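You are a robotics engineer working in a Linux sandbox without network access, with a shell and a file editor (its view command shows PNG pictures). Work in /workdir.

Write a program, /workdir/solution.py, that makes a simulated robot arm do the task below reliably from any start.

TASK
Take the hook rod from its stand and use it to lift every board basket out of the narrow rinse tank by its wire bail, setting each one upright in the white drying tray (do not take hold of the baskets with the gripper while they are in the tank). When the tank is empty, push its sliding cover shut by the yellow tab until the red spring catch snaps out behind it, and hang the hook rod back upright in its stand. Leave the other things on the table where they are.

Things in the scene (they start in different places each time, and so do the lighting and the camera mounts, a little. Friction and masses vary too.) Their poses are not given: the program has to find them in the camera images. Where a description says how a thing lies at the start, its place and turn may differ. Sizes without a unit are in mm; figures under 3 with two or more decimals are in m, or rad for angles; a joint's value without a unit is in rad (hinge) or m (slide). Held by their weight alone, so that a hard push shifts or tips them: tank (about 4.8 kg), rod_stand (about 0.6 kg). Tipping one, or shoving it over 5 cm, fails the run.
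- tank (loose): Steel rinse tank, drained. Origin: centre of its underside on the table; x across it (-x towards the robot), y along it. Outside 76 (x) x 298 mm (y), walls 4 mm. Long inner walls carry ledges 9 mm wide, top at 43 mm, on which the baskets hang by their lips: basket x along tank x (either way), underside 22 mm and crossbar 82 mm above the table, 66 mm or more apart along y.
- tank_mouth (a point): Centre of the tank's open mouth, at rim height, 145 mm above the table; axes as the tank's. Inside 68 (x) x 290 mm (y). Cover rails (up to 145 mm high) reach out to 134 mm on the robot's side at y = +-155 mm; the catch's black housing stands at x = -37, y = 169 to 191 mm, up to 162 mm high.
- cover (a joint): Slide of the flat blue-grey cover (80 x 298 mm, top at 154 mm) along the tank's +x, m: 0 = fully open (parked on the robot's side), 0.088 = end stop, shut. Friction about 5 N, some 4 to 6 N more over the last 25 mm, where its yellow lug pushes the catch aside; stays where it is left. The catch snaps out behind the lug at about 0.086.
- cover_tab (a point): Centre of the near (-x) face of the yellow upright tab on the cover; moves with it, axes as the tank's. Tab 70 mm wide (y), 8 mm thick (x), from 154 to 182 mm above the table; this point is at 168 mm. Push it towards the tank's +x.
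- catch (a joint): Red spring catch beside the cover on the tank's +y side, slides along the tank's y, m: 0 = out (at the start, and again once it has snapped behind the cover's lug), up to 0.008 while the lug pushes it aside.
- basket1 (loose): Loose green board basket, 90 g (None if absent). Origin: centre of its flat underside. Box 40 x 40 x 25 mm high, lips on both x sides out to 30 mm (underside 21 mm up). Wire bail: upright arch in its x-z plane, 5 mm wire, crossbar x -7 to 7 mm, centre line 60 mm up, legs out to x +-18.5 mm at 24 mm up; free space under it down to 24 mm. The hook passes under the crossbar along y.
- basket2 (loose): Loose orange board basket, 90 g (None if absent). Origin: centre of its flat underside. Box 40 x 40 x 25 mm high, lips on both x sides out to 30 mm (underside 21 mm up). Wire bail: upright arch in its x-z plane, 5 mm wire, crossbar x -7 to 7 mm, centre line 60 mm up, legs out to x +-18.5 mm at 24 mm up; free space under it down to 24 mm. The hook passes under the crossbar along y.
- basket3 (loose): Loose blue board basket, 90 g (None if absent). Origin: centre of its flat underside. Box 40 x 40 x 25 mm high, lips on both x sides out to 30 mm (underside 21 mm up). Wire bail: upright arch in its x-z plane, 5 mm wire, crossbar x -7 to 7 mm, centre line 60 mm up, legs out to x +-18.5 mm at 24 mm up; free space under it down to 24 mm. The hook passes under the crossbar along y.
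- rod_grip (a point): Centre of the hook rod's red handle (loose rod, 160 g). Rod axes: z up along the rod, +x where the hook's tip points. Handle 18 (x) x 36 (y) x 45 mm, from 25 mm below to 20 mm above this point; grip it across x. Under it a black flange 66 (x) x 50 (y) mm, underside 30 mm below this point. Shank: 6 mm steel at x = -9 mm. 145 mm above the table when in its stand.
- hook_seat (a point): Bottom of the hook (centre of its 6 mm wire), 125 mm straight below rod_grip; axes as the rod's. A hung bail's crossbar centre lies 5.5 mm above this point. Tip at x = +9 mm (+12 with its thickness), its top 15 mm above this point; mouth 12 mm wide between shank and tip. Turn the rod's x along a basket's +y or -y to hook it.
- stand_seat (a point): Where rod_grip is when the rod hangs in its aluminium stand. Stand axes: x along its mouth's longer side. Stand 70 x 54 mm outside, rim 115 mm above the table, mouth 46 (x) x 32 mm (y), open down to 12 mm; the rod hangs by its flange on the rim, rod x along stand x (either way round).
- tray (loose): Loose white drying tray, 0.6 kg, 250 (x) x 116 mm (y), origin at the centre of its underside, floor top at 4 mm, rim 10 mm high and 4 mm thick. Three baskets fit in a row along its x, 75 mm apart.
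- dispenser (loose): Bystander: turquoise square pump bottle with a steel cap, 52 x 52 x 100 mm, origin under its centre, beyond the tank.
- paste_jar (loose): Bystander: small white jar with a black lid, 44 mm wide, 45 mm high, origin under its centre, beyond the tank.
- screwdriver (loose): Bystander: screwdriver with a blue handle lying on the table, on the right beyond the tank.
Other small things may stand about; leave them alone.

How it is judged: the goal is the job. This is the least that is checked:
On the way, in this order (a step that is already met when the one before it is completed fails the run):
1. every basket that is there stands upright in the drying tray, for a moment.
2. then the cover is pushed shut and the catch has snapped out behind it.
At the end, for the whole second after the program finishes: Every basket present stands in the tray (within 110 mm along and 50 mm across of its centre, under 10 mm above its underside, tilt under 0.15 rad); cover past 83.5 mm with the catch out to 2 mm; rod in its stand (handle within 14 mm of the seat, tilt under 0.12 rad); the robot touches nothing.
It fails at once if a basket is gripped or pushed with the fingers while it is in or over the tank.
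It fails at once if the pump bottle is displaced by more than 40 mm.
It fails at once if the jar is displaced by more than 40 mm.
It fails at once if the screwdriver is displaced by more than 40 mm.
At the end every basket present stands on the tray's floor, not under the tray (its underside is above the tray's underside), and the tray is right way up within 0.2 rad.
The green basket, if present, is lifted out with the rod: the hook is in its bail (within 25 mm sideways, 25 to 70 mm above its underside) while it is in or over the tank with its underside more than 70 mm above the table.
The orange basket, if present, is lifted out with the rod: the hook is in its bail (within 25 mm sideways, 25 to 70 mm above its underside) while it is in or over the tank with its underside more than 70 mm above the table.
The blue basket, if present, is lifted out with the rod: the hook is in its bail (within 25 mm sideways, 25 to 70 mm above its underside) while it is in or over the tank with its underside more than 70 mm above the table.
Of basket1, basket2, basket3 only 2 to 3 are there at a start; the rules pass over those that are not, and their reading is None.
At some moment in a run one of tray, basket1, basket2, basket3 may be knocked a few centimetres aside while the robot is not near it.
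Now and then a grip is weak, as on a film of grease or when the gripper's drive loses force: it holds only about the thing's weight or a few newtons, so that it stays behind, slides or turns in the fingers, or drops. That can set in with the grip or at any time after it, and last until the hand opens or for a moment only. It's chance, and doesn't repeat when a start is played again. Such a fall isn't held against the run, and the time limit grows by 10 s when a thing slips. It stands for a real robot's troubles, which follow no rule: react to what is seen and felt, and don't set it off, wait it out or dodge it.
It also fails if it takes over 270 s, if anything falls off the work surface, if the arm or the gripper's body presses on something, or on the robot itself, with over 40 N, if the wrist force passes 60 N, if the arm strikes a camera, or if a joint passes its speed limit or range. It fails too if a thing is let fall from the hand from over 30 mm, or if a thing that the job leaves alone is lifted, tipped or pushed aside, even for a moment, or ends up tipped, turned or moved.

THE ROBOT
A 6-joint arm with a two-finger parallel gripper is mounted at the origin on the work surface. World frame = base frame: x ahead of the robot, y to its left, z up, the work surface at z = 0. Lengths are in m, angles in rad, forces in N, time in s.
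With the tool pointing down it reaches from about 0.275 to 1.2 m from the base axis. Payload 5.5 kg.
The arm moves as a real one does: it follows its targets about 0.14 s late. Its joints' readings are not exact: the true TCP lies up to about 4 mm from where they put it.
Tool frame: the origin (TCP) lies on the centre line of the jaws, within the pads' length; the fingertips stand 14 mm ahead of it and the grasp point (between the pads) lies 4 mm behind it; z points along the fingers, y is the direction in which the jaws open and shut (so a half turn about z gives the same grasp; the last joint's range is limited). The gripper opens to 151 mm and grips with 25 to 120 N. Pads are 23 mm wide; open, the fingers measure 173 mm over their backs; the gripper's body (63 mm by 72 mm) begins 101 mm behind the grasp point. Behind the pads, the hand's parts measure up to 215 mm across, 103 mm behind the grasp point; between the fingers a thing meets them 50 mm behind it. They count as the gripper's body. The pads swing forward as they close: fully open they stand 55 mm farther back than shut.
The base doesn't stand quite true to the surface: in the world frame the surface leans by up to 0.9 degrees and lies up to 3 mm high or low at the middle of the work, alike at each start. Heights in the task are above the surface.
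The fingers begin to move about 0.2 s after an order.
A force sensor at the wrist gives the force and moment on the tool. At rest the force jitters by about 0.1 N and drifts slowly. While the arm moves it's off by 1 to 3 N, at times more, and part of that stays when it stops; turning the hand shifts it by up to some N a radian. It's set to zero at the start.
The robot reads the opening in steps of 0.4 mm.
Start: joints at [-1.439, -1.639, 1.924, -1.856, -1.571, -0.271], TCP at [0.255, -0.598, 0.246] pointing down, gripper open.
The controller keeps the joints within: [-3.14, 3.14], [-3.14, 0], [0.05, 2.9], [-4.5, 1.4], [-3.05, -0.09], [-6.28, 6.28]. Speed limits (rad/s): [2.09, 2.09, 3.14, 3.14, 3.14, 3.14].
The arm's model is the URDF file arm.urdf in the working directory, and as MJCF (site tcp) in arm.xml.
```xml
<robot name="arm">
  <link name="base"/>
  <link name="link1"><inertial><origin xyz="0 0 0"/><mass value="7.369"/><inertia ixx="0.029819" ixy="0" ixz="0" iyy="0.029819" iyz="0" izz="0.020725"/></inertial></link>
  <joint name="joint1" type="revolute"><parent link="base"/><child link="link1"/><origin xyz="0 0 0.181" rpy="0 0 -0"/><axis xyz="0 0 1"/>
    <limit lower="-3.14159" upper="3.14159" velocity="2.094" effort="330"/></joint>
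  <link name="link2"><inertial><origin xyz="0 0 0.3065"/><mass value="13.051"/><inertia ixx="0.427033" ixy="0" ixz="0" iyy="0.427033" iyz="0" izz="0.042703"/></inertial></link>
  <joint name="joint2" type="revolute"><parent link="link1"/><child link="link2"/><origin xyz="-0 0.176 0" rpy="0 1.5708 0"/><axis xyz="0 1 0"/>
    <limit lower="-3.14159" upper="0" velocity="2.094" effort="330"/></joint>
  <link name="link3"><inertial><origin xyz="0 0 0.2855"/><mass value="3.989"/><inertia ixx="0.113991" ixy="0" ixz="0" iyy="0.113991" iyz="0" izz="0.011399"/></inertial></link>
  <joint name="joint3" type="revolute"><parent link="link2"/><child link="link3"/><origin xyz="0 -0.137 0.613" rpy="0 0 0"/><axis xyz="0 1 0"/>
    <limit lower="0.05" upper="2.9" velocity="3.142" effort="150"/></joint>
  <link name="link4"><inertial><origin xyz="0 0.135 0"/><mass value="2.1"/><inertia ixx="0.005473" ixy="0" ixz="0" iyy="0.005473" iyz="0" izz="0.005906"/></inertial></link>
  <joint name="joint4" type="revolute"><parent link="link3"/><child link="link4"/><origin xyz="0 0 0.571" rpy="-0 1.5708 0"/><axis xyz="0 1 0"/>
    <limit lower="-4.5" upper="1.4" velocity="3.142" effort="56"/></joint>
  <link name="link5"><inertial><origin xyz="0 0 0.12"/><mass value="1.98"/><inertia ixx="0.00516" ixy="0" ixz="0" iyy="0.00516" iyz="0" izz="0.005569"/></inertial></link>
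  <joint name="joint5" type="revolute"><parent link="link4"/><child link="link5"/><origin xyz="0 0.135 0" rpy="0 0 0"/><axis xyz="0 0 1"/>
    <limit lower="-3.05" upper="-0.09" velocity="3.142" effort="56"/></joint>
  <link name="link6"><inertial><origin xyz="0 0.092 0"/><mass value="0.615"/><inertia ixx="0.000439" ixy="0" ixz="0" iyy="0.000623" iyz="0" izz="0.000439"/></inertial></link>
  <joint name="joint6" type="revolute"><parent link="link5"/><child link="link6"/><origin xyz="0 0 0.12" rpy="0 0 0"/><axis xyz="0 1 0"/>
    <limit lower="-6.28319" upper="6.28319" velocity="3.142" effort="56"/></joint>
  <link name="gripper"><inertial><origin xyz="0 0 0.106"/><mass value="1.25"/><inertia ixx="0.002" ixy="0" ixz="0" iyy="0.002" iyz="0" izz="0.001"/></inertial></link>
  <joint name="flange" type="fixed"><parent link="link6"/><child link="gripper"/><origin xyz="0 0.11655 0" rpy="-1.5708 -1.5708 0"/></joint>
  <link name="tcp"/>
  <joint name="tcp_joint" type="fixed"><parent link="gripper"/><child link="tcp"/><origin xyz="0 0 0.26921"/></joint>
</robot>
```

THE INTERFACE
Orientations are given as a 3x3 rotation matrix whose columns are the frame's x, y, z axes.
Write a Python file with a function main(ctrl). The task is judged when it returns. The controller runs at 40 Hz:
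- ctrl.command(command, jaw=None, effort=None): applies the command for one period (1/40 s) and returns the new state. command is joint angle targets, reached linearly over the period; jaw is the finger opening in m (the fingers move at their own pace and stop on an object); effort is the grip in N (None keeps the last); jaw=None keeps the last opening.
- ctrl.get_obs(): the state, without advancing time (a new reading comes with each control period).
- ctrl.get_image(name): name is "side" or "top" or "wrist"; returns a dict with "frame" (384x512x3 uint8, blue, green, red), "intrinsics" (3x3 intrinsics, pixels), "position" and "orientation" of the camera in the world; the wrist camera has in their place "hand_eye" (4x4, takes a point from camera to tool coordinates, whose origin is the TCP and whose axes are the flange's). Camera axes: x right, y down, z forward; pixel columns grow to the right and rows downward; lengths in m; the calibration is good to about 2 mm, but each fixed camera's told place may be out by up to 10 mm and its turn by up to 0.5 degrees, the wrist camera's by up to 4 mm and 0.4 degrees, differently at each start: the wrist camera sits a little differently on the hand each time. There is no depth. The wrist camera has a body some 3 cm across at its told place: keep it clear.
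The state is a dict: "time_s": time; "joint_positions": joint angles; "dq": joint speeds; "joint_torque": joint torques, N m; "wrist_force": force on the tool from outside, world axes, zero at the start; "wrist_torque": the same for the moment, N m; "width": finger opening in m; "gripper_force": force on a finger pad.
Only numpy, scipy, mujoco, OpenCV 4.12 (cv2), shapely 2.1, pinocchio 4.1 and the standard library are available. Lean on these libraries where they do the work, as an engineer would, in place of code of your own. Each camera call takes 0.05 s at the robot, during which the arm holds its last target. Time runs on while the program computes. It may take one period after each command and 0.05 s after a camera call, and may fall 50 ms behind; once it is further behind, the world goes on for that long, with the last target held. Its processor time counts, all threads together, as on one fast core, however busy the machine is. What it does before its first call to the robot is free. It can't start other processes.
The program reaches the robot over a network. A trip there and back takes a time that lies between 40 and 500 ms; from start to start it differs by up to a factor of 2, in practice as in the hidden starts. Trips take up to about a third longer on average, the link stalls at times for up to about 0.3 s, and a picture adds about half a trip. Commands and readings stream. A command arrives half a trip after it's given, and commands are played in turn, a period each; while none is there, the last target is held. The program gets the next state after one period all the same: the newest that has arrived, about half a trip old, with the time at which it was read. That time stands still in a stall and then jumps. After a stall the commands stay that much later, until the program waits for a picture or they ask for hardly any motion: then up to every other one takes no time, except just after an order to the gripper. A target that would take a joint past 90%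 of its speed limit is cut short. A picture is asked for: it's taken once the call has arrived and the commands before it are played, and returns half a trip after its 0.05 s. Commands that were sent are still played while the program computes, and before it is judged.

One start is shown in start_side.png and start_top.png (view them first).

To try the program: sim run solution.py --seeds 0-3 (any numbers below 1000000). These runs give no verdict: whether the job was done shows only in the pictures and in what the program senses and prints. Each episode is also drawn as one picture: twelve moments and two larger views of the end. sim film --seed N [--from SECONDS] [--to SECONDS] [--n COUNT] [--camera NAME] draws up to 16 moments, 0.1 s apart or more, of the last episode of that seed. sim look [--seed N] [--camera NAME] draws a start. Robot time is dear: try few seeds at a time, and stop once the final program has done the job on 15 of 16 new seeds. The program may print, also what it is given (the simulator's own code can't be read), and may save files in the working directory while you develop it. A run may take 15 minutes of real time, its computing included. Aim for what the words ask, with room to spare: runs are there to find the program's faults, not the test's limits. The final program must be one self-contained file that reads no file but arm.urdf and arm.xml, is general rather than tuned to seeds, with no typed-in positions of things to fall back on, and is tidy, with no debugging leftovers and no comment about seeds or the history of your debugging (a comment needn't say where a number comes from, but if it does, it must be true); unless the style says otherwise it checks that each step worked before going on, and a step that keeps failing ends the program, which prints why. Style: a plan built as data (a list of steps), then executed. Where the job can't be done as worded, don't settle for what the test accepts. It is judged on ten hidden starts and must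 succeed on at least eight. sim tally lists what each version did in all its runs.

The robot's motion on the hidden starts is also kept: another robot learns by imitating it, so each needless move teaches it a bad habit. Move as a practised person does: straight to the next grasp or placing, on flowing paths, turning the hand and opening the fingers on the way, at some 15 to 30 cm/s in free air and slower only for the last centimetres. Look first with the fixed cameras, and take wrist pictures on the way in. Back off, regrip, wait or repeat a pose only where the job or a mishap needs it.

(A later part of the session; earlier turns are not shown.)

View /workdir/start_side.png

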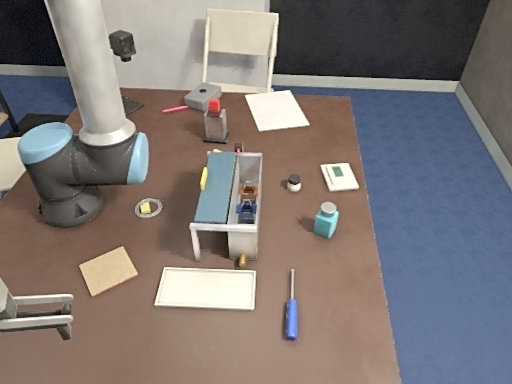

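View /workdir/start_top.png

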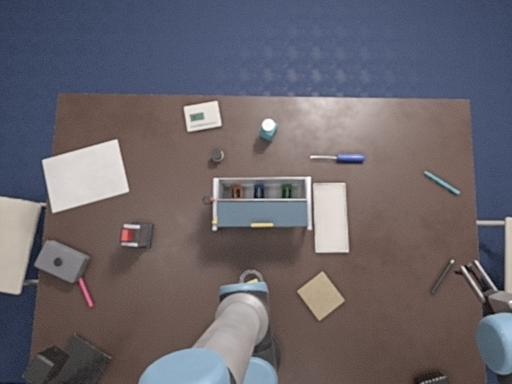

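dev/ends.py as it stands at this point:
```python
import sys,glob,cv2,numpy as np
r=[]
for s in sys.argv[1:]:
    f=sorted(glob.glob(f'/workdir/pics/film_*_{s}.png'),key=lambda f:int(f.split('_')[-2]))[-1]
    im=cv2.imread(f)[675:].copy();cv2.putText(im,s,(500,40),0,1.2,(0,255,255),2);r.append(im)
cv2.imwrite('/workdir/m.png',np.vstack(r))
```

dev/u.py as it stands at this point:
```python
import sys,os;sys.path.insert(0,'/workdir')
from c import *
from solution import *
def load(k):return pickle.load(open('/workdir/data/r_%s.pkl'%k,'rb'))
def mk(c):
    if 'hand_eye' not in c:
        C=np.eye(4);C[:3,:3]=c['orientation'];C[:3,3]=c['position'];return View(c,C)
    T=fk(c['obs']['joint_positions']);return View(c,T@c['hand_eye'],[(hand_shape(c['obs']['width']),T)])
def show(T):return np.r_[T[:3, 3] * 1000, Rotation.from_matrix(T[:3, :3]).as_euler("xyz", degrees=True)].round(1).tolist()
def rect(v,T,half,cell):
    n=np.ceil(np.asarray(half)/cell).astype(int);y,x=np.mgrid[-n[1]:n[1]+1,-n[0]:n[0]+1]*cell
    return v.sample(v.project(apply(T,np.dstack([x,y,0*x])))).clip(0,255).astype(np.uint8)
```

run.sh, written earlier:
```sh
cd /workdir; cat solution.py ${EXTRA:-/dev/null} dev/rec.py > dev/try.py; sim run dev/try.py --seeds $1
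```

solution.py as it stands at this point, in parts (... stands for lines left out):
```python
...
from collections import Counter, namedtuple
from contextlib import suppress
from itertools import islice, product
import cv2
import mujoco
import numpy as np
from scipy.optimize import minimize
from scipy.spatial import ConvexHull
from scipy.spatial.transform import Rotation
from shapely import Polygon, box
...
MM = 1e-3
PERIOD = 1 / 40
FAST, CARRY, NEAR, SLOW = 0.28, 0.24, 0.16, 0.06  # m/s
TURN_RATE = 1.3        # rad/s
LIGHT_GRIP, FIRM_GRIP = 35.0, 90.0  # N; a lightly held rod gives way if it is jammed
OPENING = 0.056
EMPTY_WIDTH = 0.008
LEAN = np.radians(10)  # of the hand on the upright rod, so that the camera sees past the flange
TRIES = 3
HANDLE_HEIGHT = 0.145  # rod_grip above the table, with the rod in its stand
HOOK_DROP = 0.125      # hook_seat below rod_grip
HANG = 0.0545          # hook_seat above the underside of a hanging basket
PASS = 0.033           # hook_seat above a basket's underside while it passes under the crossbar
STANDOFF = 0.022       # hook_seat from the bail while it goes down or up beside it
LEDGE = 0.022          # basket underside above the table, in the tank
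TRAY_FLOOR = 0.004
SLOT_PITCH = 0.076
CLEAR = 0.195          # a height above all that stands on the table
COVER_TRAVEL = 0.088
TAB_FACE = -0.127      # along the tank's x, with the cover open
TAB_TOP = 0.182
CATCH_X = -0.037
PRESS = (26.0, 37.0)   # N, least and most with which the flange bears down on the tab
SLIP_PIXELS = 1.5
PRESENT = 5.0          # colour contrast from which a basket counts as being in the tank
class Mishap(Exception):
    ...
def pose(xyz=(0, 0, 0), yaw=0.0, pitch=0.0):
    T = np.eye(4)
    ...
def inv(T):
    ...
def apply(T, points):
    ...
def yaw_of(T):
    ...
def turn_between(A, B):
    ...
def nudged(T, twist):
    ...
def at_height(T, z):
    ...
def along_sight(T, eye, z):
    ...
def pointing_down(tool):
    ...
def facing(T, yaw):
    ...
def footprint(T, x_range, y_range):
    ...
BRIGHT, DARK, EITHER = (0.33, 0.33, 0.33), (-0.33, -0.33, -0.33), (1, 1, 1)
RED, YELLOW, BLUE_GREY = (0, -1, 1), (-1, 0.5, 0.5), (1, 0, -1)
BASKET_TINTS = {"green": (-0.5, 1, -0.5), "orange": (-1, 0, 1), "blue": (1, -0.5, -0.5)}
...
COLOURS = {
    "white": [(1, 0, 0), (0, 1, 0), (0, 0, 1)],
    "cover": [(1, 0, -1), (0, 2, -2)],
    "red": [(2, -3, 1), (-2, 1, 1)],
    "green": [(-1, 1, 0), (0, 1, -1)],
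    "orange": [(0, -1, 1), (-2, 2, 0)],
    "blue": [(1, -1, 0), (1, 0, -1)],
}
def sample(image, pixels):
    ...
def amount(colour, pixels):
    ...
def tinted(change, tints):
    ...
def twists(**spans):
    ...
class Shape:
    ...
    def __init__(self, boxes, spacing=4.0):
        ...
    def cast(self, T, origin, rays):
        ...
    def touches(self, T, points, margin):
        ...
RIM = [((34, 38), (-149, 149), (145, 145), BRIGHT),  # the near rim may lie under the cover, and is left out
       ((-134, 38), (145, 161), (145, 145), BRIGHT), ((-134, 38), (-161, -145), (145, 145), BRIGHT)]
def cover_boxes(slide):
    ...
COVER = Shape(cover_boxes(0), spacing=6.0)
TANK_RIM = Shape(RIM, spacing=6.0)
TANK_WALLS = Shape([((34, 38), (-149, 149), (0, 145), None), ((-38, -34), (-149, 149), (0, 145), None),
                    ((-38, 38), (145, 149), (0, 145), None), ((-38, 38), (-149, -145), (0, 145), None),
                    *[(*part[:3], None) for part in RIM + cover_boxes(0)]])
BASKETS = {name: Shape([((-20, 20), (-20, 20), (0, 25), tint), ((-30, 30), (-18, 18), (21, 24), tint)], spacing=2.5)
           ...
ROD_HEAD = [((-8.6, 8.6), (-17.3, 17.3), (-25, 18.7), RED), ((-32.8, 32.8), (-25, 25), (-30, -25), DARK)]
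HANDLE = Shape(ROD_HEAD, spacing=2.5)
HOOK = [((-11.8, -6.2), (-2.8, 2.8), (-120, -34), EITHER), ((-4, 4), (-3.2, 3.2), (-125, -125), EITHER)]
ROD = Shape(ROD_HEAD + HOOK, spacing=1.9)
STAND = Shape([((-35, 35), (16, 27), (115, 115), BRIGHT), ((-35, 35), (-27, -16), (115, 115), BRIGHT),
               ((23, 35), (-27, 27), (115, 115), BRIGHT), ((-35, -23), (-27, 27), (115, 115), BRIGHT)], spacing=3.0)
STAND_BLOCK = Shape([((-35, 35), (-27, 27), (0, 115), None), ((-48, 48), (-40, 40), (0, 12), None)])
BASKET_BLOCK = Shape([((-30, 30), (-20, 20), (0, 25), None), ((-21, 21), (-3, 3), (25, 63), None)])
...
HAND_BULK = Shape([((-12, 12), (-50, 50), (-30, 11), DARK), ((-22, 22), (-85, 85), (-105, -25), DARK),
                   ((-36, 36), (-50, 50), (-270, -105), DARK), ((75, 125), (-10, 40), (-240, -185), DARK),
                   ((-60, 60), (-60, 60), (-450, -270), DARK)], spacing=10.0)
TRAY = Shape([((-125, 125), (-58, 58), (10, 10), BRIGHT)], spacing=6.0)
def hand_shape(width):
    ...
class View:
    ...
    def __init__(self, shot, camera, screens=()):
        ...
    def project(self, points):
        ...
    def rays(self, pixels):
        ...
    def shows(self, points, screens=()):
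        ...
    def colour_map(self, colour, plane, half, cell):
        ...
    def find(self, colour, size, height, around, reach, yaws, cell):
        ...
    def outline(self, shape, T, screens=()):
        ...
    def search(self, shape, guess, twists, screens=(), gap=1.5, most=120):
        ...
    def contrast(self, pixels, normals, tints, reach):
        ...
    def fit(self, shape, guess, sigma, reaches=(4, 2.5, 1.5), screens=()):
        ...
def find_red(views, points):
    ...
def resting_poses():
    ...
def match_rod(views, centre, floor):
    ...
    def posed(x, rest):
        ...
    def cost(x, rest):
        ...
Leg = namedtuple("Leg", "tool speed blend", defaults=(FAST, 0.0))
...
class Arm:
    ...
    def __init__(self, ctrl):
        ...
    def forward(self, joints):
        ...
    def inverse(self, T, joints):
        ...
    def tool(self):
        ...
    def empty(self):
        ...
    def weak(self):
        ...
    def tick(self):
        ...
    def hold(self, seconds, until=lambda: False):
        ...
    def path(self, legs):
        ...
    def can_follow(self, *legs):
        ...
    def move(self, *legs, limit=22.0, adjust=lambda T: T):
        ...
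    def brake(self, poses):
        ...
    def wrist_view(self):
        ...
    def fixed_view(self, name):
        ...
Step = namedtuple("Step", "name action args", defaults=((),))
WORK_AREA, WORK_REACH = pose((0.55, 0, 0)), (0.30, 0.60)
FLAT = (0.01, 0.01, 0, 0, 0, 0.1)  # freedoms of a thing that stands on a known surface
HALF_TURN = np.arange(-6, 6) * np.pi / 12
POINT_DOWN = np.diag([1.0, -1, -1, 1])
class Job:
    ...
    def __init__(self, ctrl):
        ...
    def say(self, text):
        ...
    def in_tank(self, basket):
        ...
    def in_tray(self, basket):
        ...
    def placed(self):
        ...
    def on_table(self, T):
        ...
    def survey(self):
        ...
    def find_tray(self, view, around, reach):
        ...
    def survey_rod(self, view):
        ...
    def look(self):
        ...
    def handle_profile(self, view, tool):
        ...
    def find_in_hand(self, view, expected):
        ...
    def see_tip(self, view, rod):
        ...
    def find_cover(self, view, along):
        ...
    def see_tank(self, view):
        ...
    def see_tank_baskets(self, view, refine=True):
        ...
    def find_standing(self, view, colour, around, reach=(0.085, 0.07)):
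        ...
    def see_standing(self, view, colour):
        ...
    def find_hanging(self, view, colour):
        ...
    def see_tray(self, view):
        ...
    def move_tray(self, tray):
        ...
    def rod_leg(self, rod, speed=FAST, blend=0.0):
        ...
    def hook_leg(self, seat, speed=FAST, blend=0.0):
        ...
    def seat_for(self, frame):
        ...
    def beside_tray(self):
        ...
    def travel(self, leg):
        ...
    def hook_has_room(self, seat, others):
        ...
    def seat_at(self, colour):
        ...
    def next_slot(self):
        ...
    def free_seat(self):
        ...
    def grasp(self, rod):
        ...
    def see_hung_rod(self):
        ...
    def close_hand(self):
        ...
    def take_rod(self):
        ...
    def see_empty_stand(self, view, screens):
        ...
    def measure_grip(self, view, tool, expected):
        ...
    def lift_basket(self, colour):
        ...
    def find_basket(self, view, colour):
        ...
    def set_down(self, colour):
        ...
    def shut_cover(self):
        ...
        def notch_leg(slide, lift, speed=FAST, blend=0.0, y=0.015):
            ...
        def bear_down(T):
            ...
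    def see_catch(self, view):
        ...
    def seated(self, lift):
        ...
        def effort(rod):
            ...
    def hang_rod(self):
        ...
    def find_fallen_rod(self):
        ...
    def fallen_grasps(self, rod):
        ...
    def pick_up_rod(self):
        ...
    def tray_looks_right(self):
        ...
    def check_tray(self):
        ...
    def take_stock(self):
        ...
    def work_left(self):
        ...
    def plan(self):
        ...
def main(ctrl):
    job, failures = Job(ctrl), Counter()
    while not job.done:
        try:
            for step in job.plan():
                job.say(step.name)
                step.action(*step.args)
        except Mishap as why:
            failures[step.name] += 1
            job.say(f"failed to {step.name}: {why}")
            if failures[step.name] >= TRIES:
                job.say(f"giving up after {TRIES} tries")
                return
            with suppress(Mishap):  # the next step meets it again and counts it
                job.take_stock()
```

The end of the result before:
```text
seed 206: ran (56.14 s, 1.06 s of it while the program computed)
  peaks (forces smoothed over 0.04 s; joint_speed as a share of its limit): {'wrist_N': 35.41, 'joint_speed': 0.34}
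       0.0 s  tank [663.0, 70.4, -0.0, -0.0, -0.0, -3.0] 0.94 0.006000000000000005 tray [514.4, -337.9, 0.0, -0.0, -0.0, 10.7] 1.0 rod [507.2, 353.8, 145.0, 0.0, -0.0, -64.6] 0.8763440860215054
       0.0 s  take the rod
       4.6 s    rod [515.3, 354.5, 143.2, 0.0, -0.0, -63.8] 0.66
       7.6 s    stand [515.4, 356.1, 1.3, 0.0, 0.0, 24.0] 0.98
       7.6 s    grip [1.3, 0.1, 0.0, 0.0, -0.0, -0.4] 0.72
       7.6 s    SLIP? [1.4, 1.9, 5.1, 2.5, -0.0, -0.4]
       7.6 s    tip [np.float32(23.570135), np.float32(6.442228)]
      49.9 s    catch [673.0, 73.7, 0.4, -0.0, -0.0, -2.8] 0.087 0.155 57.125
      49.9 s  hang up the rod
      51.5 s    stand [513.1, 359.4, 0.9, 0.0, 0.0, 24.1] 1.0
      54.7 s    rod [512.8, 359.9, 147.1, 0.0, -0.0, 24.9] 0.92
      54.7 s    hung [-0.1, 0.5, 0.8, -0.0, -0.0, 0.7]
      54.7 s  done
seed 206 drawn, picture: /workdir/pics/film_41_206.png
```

```bash
cd /workdir && diff dev/debug_solution.py solution.py | grep '^>' ; md5sum solution.py; cat > dev/fin.sh <<'E'
cd /workdir; sim run solution.py --seeds $1-$2 > dev/f$1.txt 2>&1; grep -vE "s  (survey|lift the|set down|shut the|take the|hang up the rod$)|printed|drawn" dev/f$1.txt; python dev/ends.py $(seq $1 $2)
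E
bash dev/fin.sh 300 303
```

View /workdir/m.png

```text
>         self.rod = None          # the rod's pose while it is not held
>         self.grip = None         # the rod's pose in the tool while it is held
>         self.profile = None      # how the handle looked when that pose was measured
>         self.loose = False       # the grip has given way, so the rod must be taken anew
>         self.baskets = {}        # colour: pose
>         self.carried = None      # colour of the basket on the hook
>         self.level = 0.0         # the table's height as the wrist camera sees it
>         self.slide = 0.0         # of the cover
>         self.tray_doubt = None   # whether the tray needs a close look; None until that is known
>     def say(self, text):
>         print(f"{self.arm.state['time_s']:6.1f} s  {text}")
>             rod = self.find_in_hand(view, tool @ self.grip)
>         return view.fit(ROD, rod, (0.002, 0.002, 0.003, 0.03 * across_x, 0.03 * (not across_x), 0), (2.5, 1.5))[0]
>                     basket, _ = view.fit(shape, basket, (0.0015, 0.005, 0, 0, 0, 0.03), screens=[(TANK_WALLS, self.tank)])
>             if self.stand is not None:
>                 self.fallen_near = self.rod[:3, 3]
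>             slid = self.find_in_hand(view, rod)
>         offset = np.linalg.norm((self.rod - hung)[:3, 3])
>         if offset > 0.011:
>         self.say(f"done: {', '.join(self.placed())} in the tray, cover latched at {self.slide / MM:.1f} mm, "
>                  f"rod {offset / MM:.1f} mm from its seat")
a2d0bbc0e675d05143512bbe04779a21  solution.py
seed 300: ran (56.52 s, 0.67 s of it while the program computed)
  peaks (forces smoothed over 0.04 s; joint_speed as a share of its limit): {'wrist_N': 34.58, 'joint_speed': 0.4}
      31.0 s  failed to shut the cover: the tank is not empty
      55.1 s  done: orange, blue, green in the tray, cover latched at 87.0 mm, rod 3.1 mm from its seat
seed 301: ran (55.74 s, 0.85 s of it while the program computed)
  peaks (forces smoothed over 0.04 s; joint_speed as a share of its limit): {'wrist_N': 37.82, 'joint_speed': 0.42}
      48.5 s  the rod has slipped in the hand
      54.4 s  done: green, orange, blue in the tray, cover latched at 87.0 mm, rod 1.6 mm from its seat
seed 302: ran (57.19 s, 0.78 s of it while the program computed)
  peaks (forces smoothed over 0.04 s; joint_speed as a share of its limit): {'wrist_N': 37.3, 'joint_speed': 0.48}
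       4.2 s  failed to take the rod: the grip has given way
      55.8 s  done: green, orange, blue in the tray, cover latched at 87.5 mm, rod 4.1 mm from its seat
seed 303: ran (66.97 s, 0.8 s of it while the program computed)
  peaks (forces smoothed over 0.04 s; joint_speed as a share of its limit): {'wrist_N': 36.18, 'joint_speed': 0.38}
      15.8 s  the rod has slipped in the hand
      19.8 s  failed to set down the orange basket: the grip does not hold
      20.1 s  hang up the rod for a new grip
      65.6 s  done: green, orange, blue in the tray, cover latched at 86.5 mm, rod 4.1 mm from its seat
4 run
```

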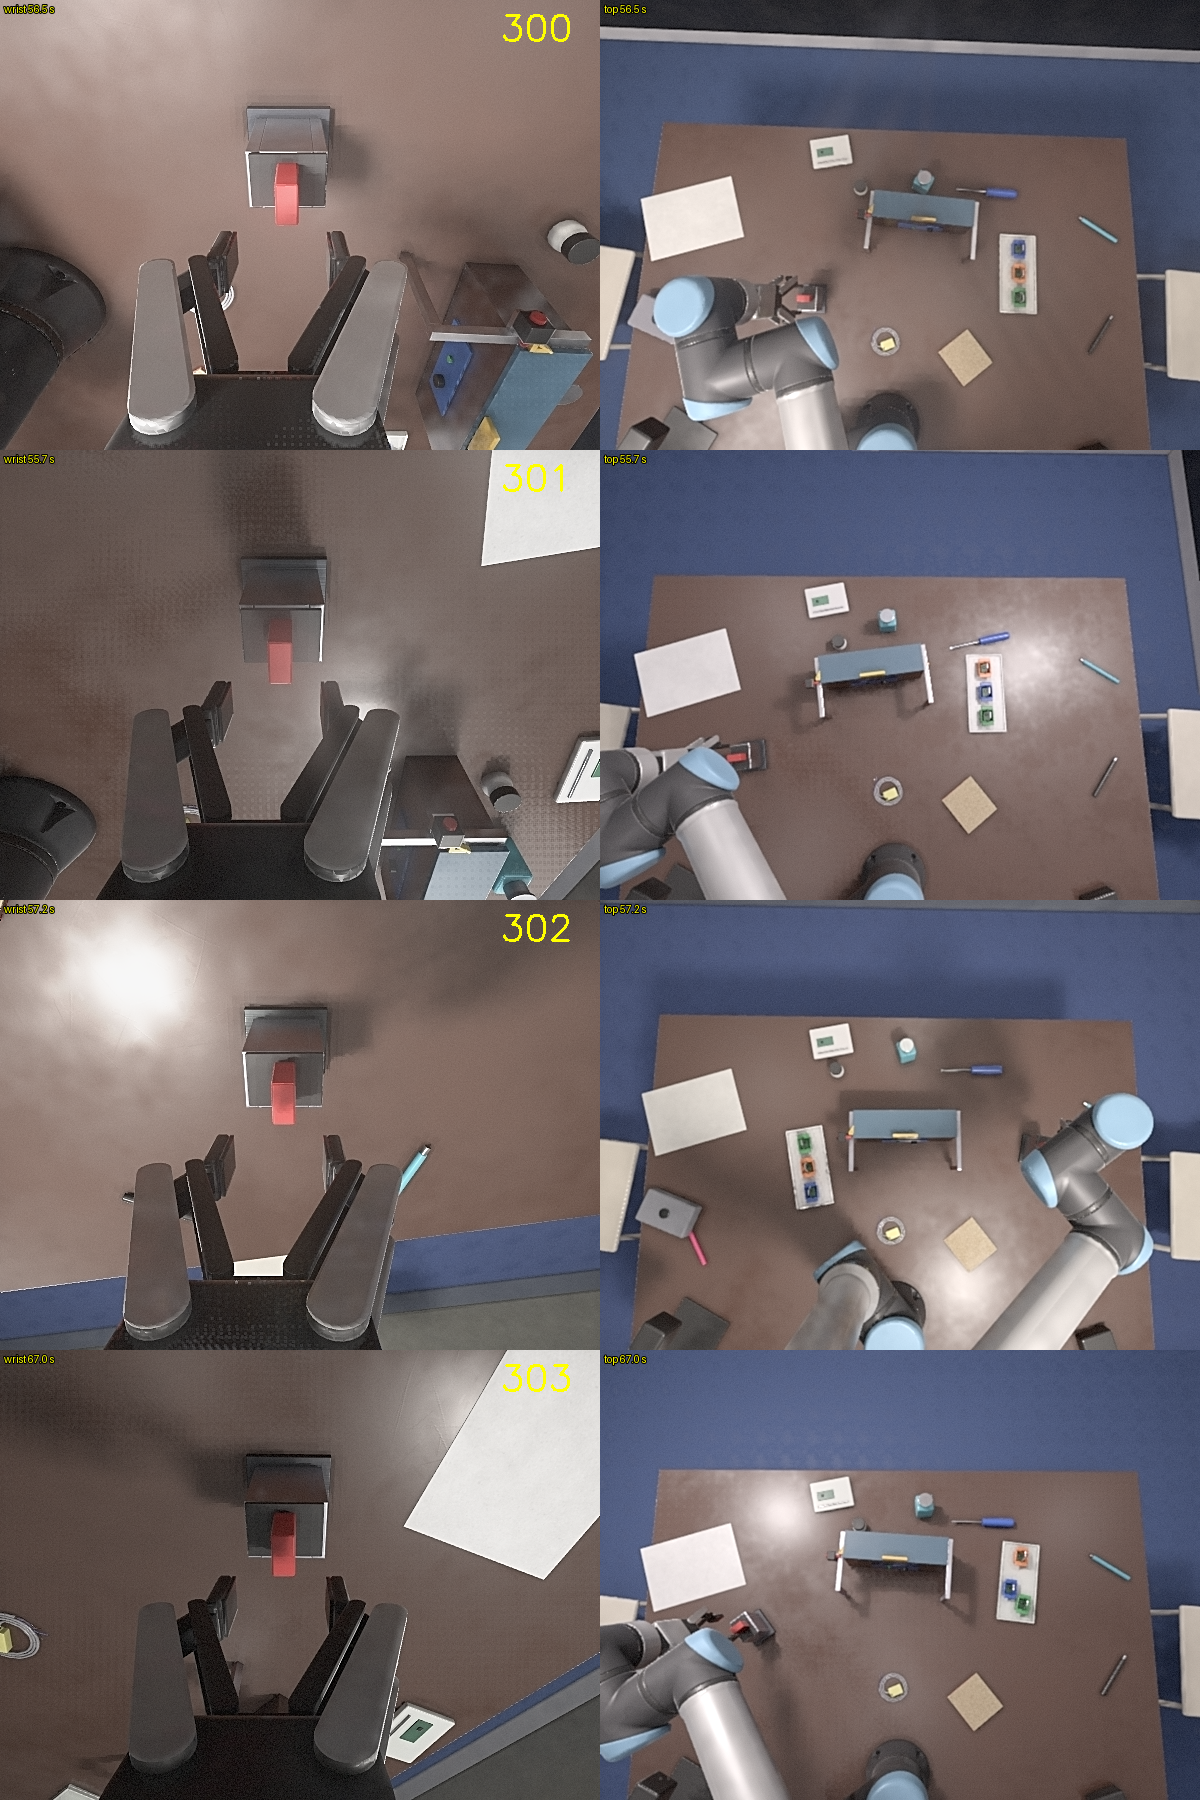

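```bash
cd /workdir && cat dev/f300.txt | sed -n 1,18p; sim film --seed 303 --from 7.5 --to 21 --n 16 --camera wrist; sim film --seed 302 --from 2.5 --to 10 --n 16 --camera wrist
```

```text
seed 300: ran (56.52 s, 0.67 s of it while the program computed)
  peaks (forces smoothed over 0.04 s; joint_speed as a share of its limit): {'wrist_N': 34.58, 'joint_speed': 0.4}
  printed:
       0.0 s  survey the table
       0.0 s  take the rod
       6.9 s  lift the blue basket
      14.3 s  set down the blue basket
      18.4 s  lift the orange basket
      24.9 s  set down the orange basket
      29.0 s  shut the cover
      31.0 s  failed to shut the cover: the tank is not empty
      31.3 s  lift the green basket
      38.4 s  set down the green basket
      42.7 s  shut the cover
      49.8 s  hang up the rod
      55.1 s  done: orange, blue, green in the tray, cover latched at 87.0 mm, rod 3.1 mm from its seat
seed 301: ran (55.74 s, 0.85 s of it while the program computed)
  peaks (forces smoothed over 0.04 s; joint_speed as a share of its limit): {'wrist_N': 37.82, 'joint_speed': 0.42}
picture: /workdir/pics/part_7_303.png
picture: /workdir/pics/part_8_302.png
```

View /workdir/pics/part_7_303.png

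View /workdir/pics/part_8_302.png

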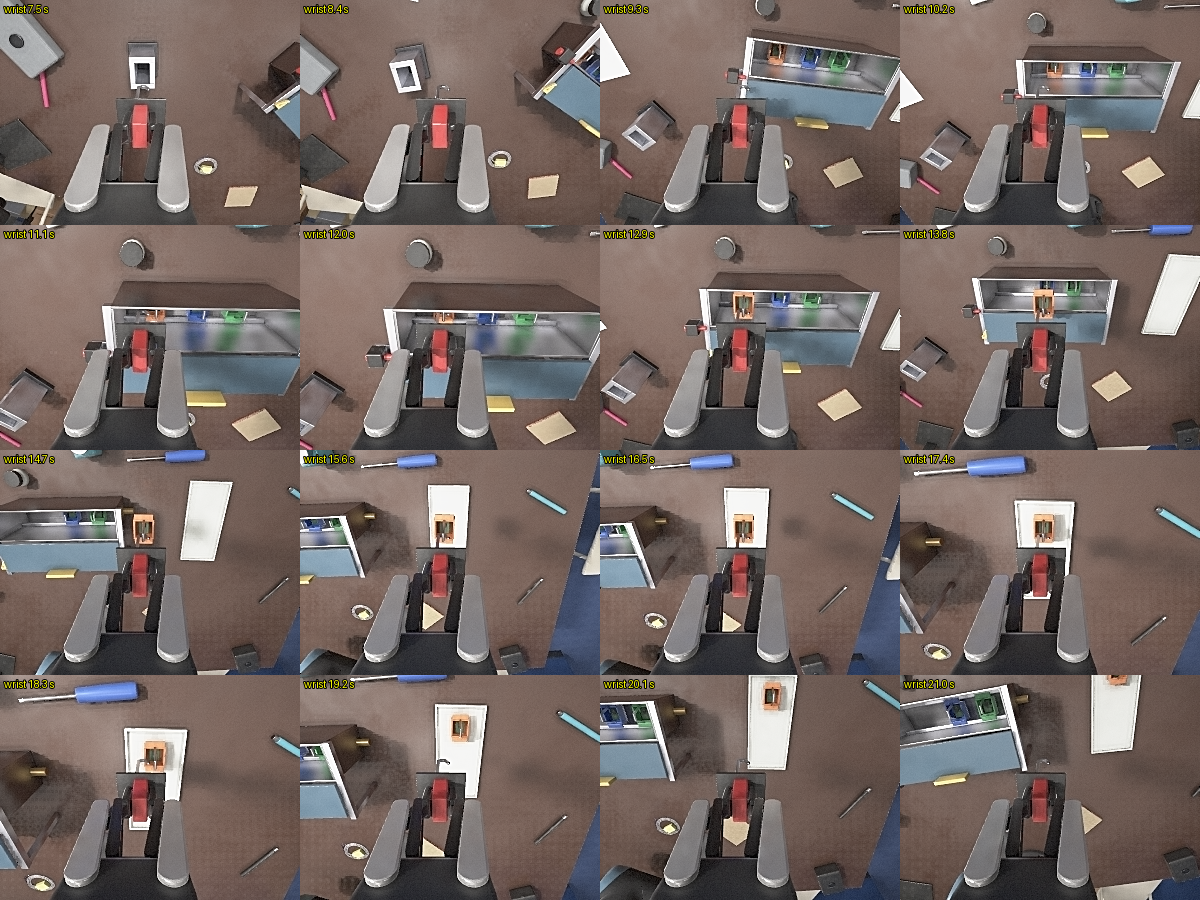

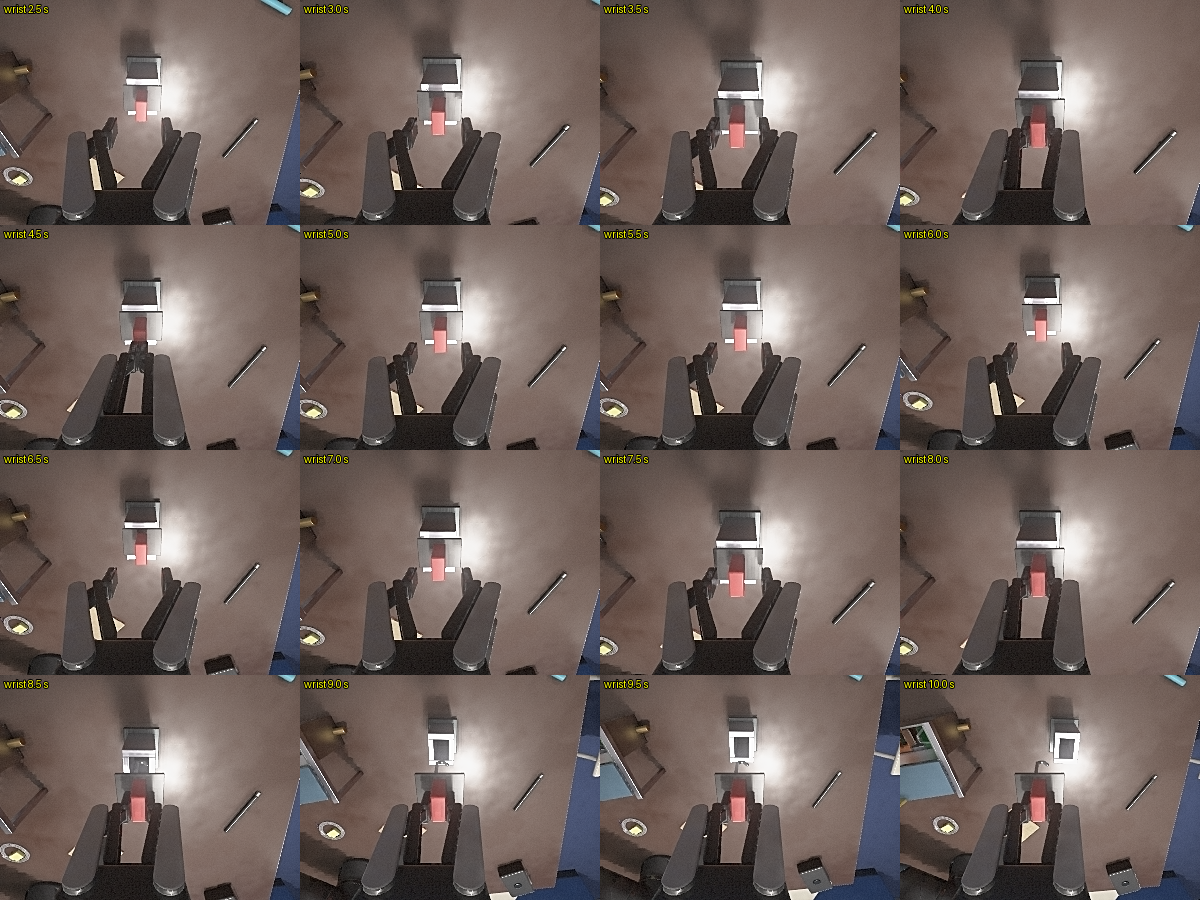

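```bash
cd /workdir && cat > dev/ed7.py <<'E'
for f in ('solution.py','dev/debug_solution.py'):
    s=open(f).read()
    def rep(a,b):
        global s
        assert s.count(a)==1,(f,s.count(a),a)
        s=s.replace(a,b)
    rep('''        try:
            for step in job.plan():
                job.say(step.name)
                step.action(*step.args)
''','''        planned_for = set(job.baskets)
        try:
            for step in job.plan():
                job.say(step.name)
                step.action(*step.args)
                if set(job.baskets) != planned_for:  # a closer look has shown one more
                    break
''')
    open(f,'w').write(s)
E
python dev/ed7.py; for s in 301 303; do bash dev/run.sh $s 2>&1 | grep -E "seed|in hand|SLIP|fail|done|rror|saved"; done
```

```text
seed 301: ran (55.94 s, 0.94 s of it while the program computed)
       9.7 s    in hand 0.0 0.85 35
      15.5 s    in hand 0.0 0.49 35
      19.4 s    in hand 0.0 0.78 35
      21.5 s    in hand 0.0 0.83 35
      26.9 s    in hand 0.0 0.64 35
      30.8 s    in hand 0.0 0.76 35
      32.6 s    in hand 0.0 0.67 35
      37.6 s    in hand 0.0 0.65 35
      41.6 s    in hand 0.0 0.79 35
      43.7 s    in hand 1.0 0.74 35
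      48.6 s    in hand 3.0 0.55 94
      48.6 s    SLIP 0.7842105263157895 [-0.2, 1.6, 2.7, -0.3, 0.0, -0.0]
      50.8 s    in hand -1.0 0.59 94
      54.5 s  done
    saved 414331
seed 301 drawn, picture: /workdir/pics/film_46_301.png
seed 303: ran (56.23 s, 0.85 s of it while the program computed)
       9.9 s    in hand 0.5 0.6 35
      15.8 s    in hand 0.0 0.63 35
      19.8 s    in hand 0.0 0.7 35
      21.8 s    in hand 0.0 0.63 35
      27.3 s    in hand 0.0 0.35 35
      31.2 s    in hand 0.0 0.72 35
      33.1 s    in hand 0.0 0.63 35
      38.3 s    in hand 0.0 0.32 35
      42.3 s    in hand 0.0 0.74 35
      44.4 s    in hand 0.0 0.93 35
      49.2 s    in hand 0.0 0.81 94
      51.6 s    in hand 0.0 0.55 94
      54.8 s  done
    saved 434095
seed 303 drawn, picture: /workdir/pics/film_47_303.png
```

```bash
cd /workdir/dev && cat > t26.py <<'E'
from u import *
import glob
D=[]
for fn in sorted(glob.glob('../data/r_*.pkl'),key=os.path.getmtime)[2:]:
    k=fn.split('_')[-1][:-4]
    p=load(k)[0]
    w=[i for i,c in enumerate(p) if 'hand_eye' in c and 0.01<c['obs']['width']<.03]
    stop=[i for i,c in enumerate(p) if 'hand_eye' in c and i>w[0] and i not in w]
    w=[i for i in w if not stop or i<stop[0]]
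    v=mk(p[w[0]]);tool=fk(p[w[0]]['obs']['joint_positions'])
    g=inv(pose((0,0,.001))@pose(pitch=LEAN)@POINT_DOWN)@pose(yaw=-np.pi/2)
    rod=v.search(HANDLE,tool@g,twists(x=(-.008,.008,.001),y=(-.006,.006,.002),z=(-.006,.006,.002)))
    column,row=v.project(rod[:3,3])
    pixels = np.dstack(np.meshgrid(column + np.arange(-5, 6), row + np.arange(-55, 60, 0.5)))
    D.append((k,[(sample(mk(p[i]).image,pixels),p[i]['obs']['gripper_force']) for i in w]))
pickle.dump(D,open('../data/strips.pkl','wb'))
ims=[]
for k,L in D[-12:]:
    im=np.hstack([s for s,_ in L]+[L[0][0]*0]*(15-len(L))).astype(np.uint8);ims.append(cv2.resize(im,None,fx=2,fy=2,interpolation=0))
cv2.imwrite('../m.png',np.vstack([np.hstack(ims[i:i+4]) for i in(0,4,8)]))
E
python t26.py; cat > t27.py <<'E'
from u import *
D=pickle.load(open('../data/strips.pkl','rb'))
def old(s):
    s=s.mean(axis=1);return np.tanh(np.abs(s[4:]-s[:-4]).mean(axis=1,keepdims=True)/20)
def red(s):
    s=s.mean(axis=1);r=np.clip((s[:,2:]-s[:,1:2])/(s.sum(axis=1,keepdims=True)+20),LO,HI);return np.float32(r[4:]-r[:-4])
for name,f,LO,HI in(('old',old,0,0),('red',red,.06,.2),('red',red,.03,.14)):
  print(name,LO,HI)
  for k,L in D:
    ref=f(L[0][0]);o=[]
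    for s,F in L[1:]:
        m=cv2.matchTemplate(f(s),ref[14:-14],cv2.TM_CCOEFF_NORMED);o.append('%s%4.1f/%2d'%('F' if F>60 else ' ',(np.argmax(m)-14)/2,m.max()*99))
    print(k,*o)
E
python t27.py
```

View /workdir/m.png

```text
old 0 0
412597 F 0.0/54 F 0.0/56 F 0.5/56 F 0.0/57 F 0.5/55 F 0.5/54 F 0.0/53 F 0.0/37 F 0.0/57
411190 F 0.0/94 F 0.0/87 F 0.0/85 F 0.0/84 F 0.0/83 F 0.0/84 F 0.0/83 F 0.0/85 F 0.0/84 F 0.0/52 F-0.5/44 F 0.0/60
429016 F 0.0/92 F 0.5/88 F 0.0/89 F 0.0/94 F 0.0/90 F 0.0/88 F 0.0/92 F 0.0/89 F 0.0/88 F 0.0/47 F 0.0/57 F 0.0/70
417553 F-0.5/78 F-0.5/71 F 0.0/76 F-0.5/72 F 0.0/77 F 0.0/78 F-0.5/71 F 0.0/78 F 0.0/79 F 0.0/44 F 0.0/50 F 0.0/70
395186 F 0.0/88 F 0.0/49
407155 F-4.0/44 F-5.0/26
413696  -1.0/45   0.0/49   0.0/49   0.0/41   0.5/41   0.5/56
410231   0.0/91   0.0/75   0.0/44   0.0/88   0.0/72   0.0/45   0.0/58 F 0.0/43 F 0.0/72
430809   0.0/87   0.0/69   0.0/67   0.0/85   0.0/64   0.0/68   0.0/68   0.0/67   0.0/69   0.0/65   0.0/71 F 0.0/59 F 0.0/69
422955   0.0/60   0.0/76   0.0/79   0.0/76   0.0/74   0.0/78   0.0/73   0.0/75   0.0/78   0.0/59 F-0.5/43 F 0.0/60
419557   0.0/72   0.0/73   0.0/39   0.0/76   0.0/48   0.0/41   0.0/53   0.0/47   0.0/42   0.5/67 F 0.5/53 F 0.0/66
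437754   0.0/82   0.0/77   0.0/65   0.0/85   0.0/66   0.0/64   0.0/56   0.0/66   0.0/64   1.0/66 F 0.5/54 F 0.0/43
445582
442059
397239  -0.5/30   0.0/65   0.0/64   0.0/64   0.0/63   0.0/65   0.0/64   0.0/63   0.0/65   0.0/63   0.0/57   0.0/54   0.0/47   0.0/46   0.0/49
415653
445473   0.0/69   0.0/64   0.5/71   0.5/70   0.0/71   0.5/67   0.5/68   0.0/72   0.5/73   0.5/70   0.5/71   0.0/62   0.0/71   0.5/69  -0.5/64 F 0.0/52 F-0.5/59
431101   0.0/75   0.0/69   0.0/70   0.0/75   0.0/69   0.0/71   0.0/72   0.0/70   0.0/70  -0.5/65 F 0.0/44 F 0.5/53
433657   0.0/66   0.0/63   0.0/64   0.0/65   0.0/65   0.0/65  -0.5/50 F-1.5/54 F 0.0/51
427019   0.0/72   0.0/95   0.0/94   0.0/82   0.0/94   0.0/94   0.0/78   0.0/93   0.0/94   0.0/79 F 0.0/44 F-1.0/72
414331   0.0/84   0.0/48   0.0/77   0.0/82   0.0/62   0.0/75   0.0/65   0.0/62   0.0/78   1.5/75 F 3.0/53 F 0.5/63
434095   0.0/59   0.0/63   0.0/70   0.0/61  -0.5/32   0.0/71   0.0/60  -0.5/29   0.0/73   0.0/92 F 0.0/81 F 0.0/53
red 0.06 0.2
412597 F-0.5/89 F 0.5/95 F 0.5/96 F 0.0/93 F 0.5/96 F 0.5/96 F-0.5/64 F-1.0/71 F-0.5/79
411190 F 0.0/93 F 0.0/86 F 0.0/87 F 0.0/77 F 0.0/85 F 0.0/88 F 0.0/89 F 0.0/85 F 0.0/85 F 0.0/49 F 0.5/55 F 0.0/58
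429016 F 0.0/80 F 0.5/67 F 0.5/68 F 0.0/92 F 0.5/69 F 0.5/66 F 0.0/89 F 0.5/62 F 0.5/68 F 0.5/88 F 0.5/88 F 0.0/91
417553 F 0.0/93 F 0.0/90 F 0.0/88 F 0.0/93 F 0.0/87 F 0.0/87 F 0.0/93 F 0.0/88 F 0.0/88 F-2.0/79 F-2.0/79 F-0.5/85
395186 F 0.0/80 F 0.0/94
407155 F-4.0/97 F-4.5/62
413696  -0.5/81  -0.5/92  -0.5/91   0.0/80   0.0/80  -0.5/80
410231   0.0/91  -0.5/72   0.0/74   0.0/74   0.0/71   0.0/74  -1.0/71 F-1.0/69 F-0.5/76
430809   0.0/88   0.0/87   0.0/86   0.0/96   0.0/85   0.0/86   0.0/95   0.0/88   0.0/89   0.0/87   0.0/62 F-2.5/55 F 0.0/56
422955   0.0/77   0.0/79  -0.5/79   0.0/90   0.0/82   0.0/80   0.0/88   0.0/80  -0.5/78  -1.5/63 F-1.0/59 F 0.0/64
419557   0.0/98   1.0/90   0.5/90   0.0/97   1.0/90   0.5/91   0.5/91   1.0/89   0.5/91   0.5/62 F 0.5/60 F 0.0/80
437754   0.0/93   0.0/96  -0.5/94   0.0/93   0.0/95  -0.5/94   0.5/73  -0.5/94  -0.5/93  -2.0/85 F-2.5/84 F-1.0/73
445582
442059
397239   0.0/78   0.0/74   2.5/71   2.5/71   3.0/68   3.0/67   3.0/68   3.0/68   0.0/74   2.5/72   1.0/90   0.5/90   2.5/73   2.5/74   0.5/77
415653
445473   1.5/67   1.0/78   1.5/62   1.5/62   1.0/71   1.0/77   1.5/62   1.0/70   1.5/75   1.5/62   1.5/62   1.5/68   1.5/74   1.5/62   1.0/94 F 0.0/77 F-0.5/92
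431101   0.0/97   0.5/87   0.5/88   0.0/95   0.0/88   0.5/88   0.5/88   0.5/87   0.0/89   0.0/83 F-0.5/89 F 0.5/66
433657  -0.5/54   0.5/91   0.0/89  -0.5/67   0.5/90   0.0/93   2.0/54 F 1.5/76 F-0.5/93
427019   0.0/40   0.5/92   0.5/94   0.5/58   0.5/92   0.5/94   0.5/75   0.5/93   0.0/94  -0.5/33 F 0.0/33 F-1.0/20
414331   0.0/96   1.0/89   0.5/88   0.5/96   0.5/89   0.5/88   0.5/92   0.5/88   0.0/88   3.0/30 F-1.0/48 F-1.0/75
434095   0.5/55   0.5/58   0.5/38   0.5/60   0.5/65   0.5/36   0.5/58   0.5/64   0.5/34   0.0/95 F 0.0/95 F 0.0/62
red 0.03 0.14
412597 F 0.0/94 F 0.5/97 F 0.5/97 F 0.5/96 F 0.5/97 F 0.5/97 F-0.5/74 F-1.0/73 F-0.5/91
411190 F 0.0/94 F 0.0/86 F 0.0/91 F 0.0/87 F 0.0/85 F 0.0/91 F 0.0/89 F 0.0/85 F 0.0/85 F-3.0/57 F-2.5/63 F-0.5/57
429016 F 0.5/92 F 0.5/76 F 1.0/81 F 0.5/94 F 0.5/75 F 1.0/77 F 0.5/90 F 1.0/67 F 1.0/75 F 0.5/83 F 0.5/85 F 0.0/91
417553 F 0.0/96 F 0.0/95 F 0.5/95 F 0.0/96 F 0.5/93 F 0.0/95 F 0.0/94 F 0.5/94 F 0.0/95 F-1.5/86 F-1.5/84 F-0.5/97
395186 F 0.0/74 F 0.0/93
407155 F-4.0/91 F-4.5/75
413696  -0.5/72  -0.5/93  -0.5/92   0.0/90   0.0/90   0.5/81
410231   0.0/88  -0.5/84   0.0/86  -0.5/81   0.0/86   0.0/86  -1.0/80 F-1.5/75 F-0.5/83
430809   0.0/90   0.0/84   0.0/90   0.0/94   0.0/83   0.0/83   0.0/93   0.0/85   0.0/86   0.0/92  -3.0/70 F-3.0/69 F-1.5/77
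422955  -0.5/72   0.0/85   0.0/83   0.0/94   0.0/88   0.0/83   0.0/93   0.0/86   0.0/82   0.0/59 F-1.5/56 F 0.0/53
419557   0.0/98   0.5/82   0.5/86   0.0/97   0.5/82   0.5/87   0.0/86   0.5/82   0.5/87   0.5/67 F 0.0/74 F 0.0/78
437754   0.0/96  -0.5/95  -0.5/96   0.5/98  -0.5/98  -0.5/97  -0.5/57  -0.5/97  -0.5/97  -1.5/88 F-2.0/87 F-1.0/85
445582
442059
397239   1.0/82   1.5/85   1.5/89   1.5/89   2.5/82   2.5/83   2.5/84   2.5/83   1.5/84   1.5/91   1.0/92   1.0/92   1.0/88   1.0/88   1.5/89
415653
445473   1.0/65   1.0/82   1.5/67   1.5/67   1.5/71   1.0/81   1.5/67   0.0/64   1.0/80   1.5/67   1.5/67   2.0/86   1.0/80   1.5/67   1.0/87 F-1.0/60 F-0.5/76
431101   0.0/96   0.5/86   0.5/88   0.0/95   0.5/89   0.5/87   0.5/89   0.5/87   0.5/90  -0.5/61 F-0.5/83 F 0.5/80
433657  -0.5/67   0.5/79   0.0/78  -0.5/77   0.0/80  -0.5/84   1.5/61 F 1.0/69 F-0.5/79
427019  -0.5/28   0.0/81   0.0/84  -0.5/33   0.0/82   0.0/88   0.0/50   0.0/84   0.0/91  -1.5/31 F-1.5/26 F-1.0/32
414331   0.0/96   1.0/91  -0.5/89   0.5/96  -0.5/88  -0.5/89   0.5/94  -0.5/88  -0.5/91   1.5/55 F-0.5/65 F-1.0/71
434095   0.5/59   0.5/59   0.5/47   0.5/61   0.5/62   0.5/45   0.5/60   0.5/63   0.5/42   0.0/89 F 0.0/92 F 0.0/61
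Traceback (most recent call last):
  File "/workdir/dev/t26.py", line 20, in <module>
    cv2.imwrite('../m.png',np.vstack([np.hstack(ims[i:i+4]) for i in(0,4,8)]))
                           ~~~~~~~~~^^^^^^^^^^^^^^^^^^^^^^^^^^^^^^^^^^^^^^^^^
ValueError: all the input array dimensions except for the concatenation axis must match exactly, but along dimension 1, the array at index 0 has size 1320 and the array at index 1 has size 1408
```

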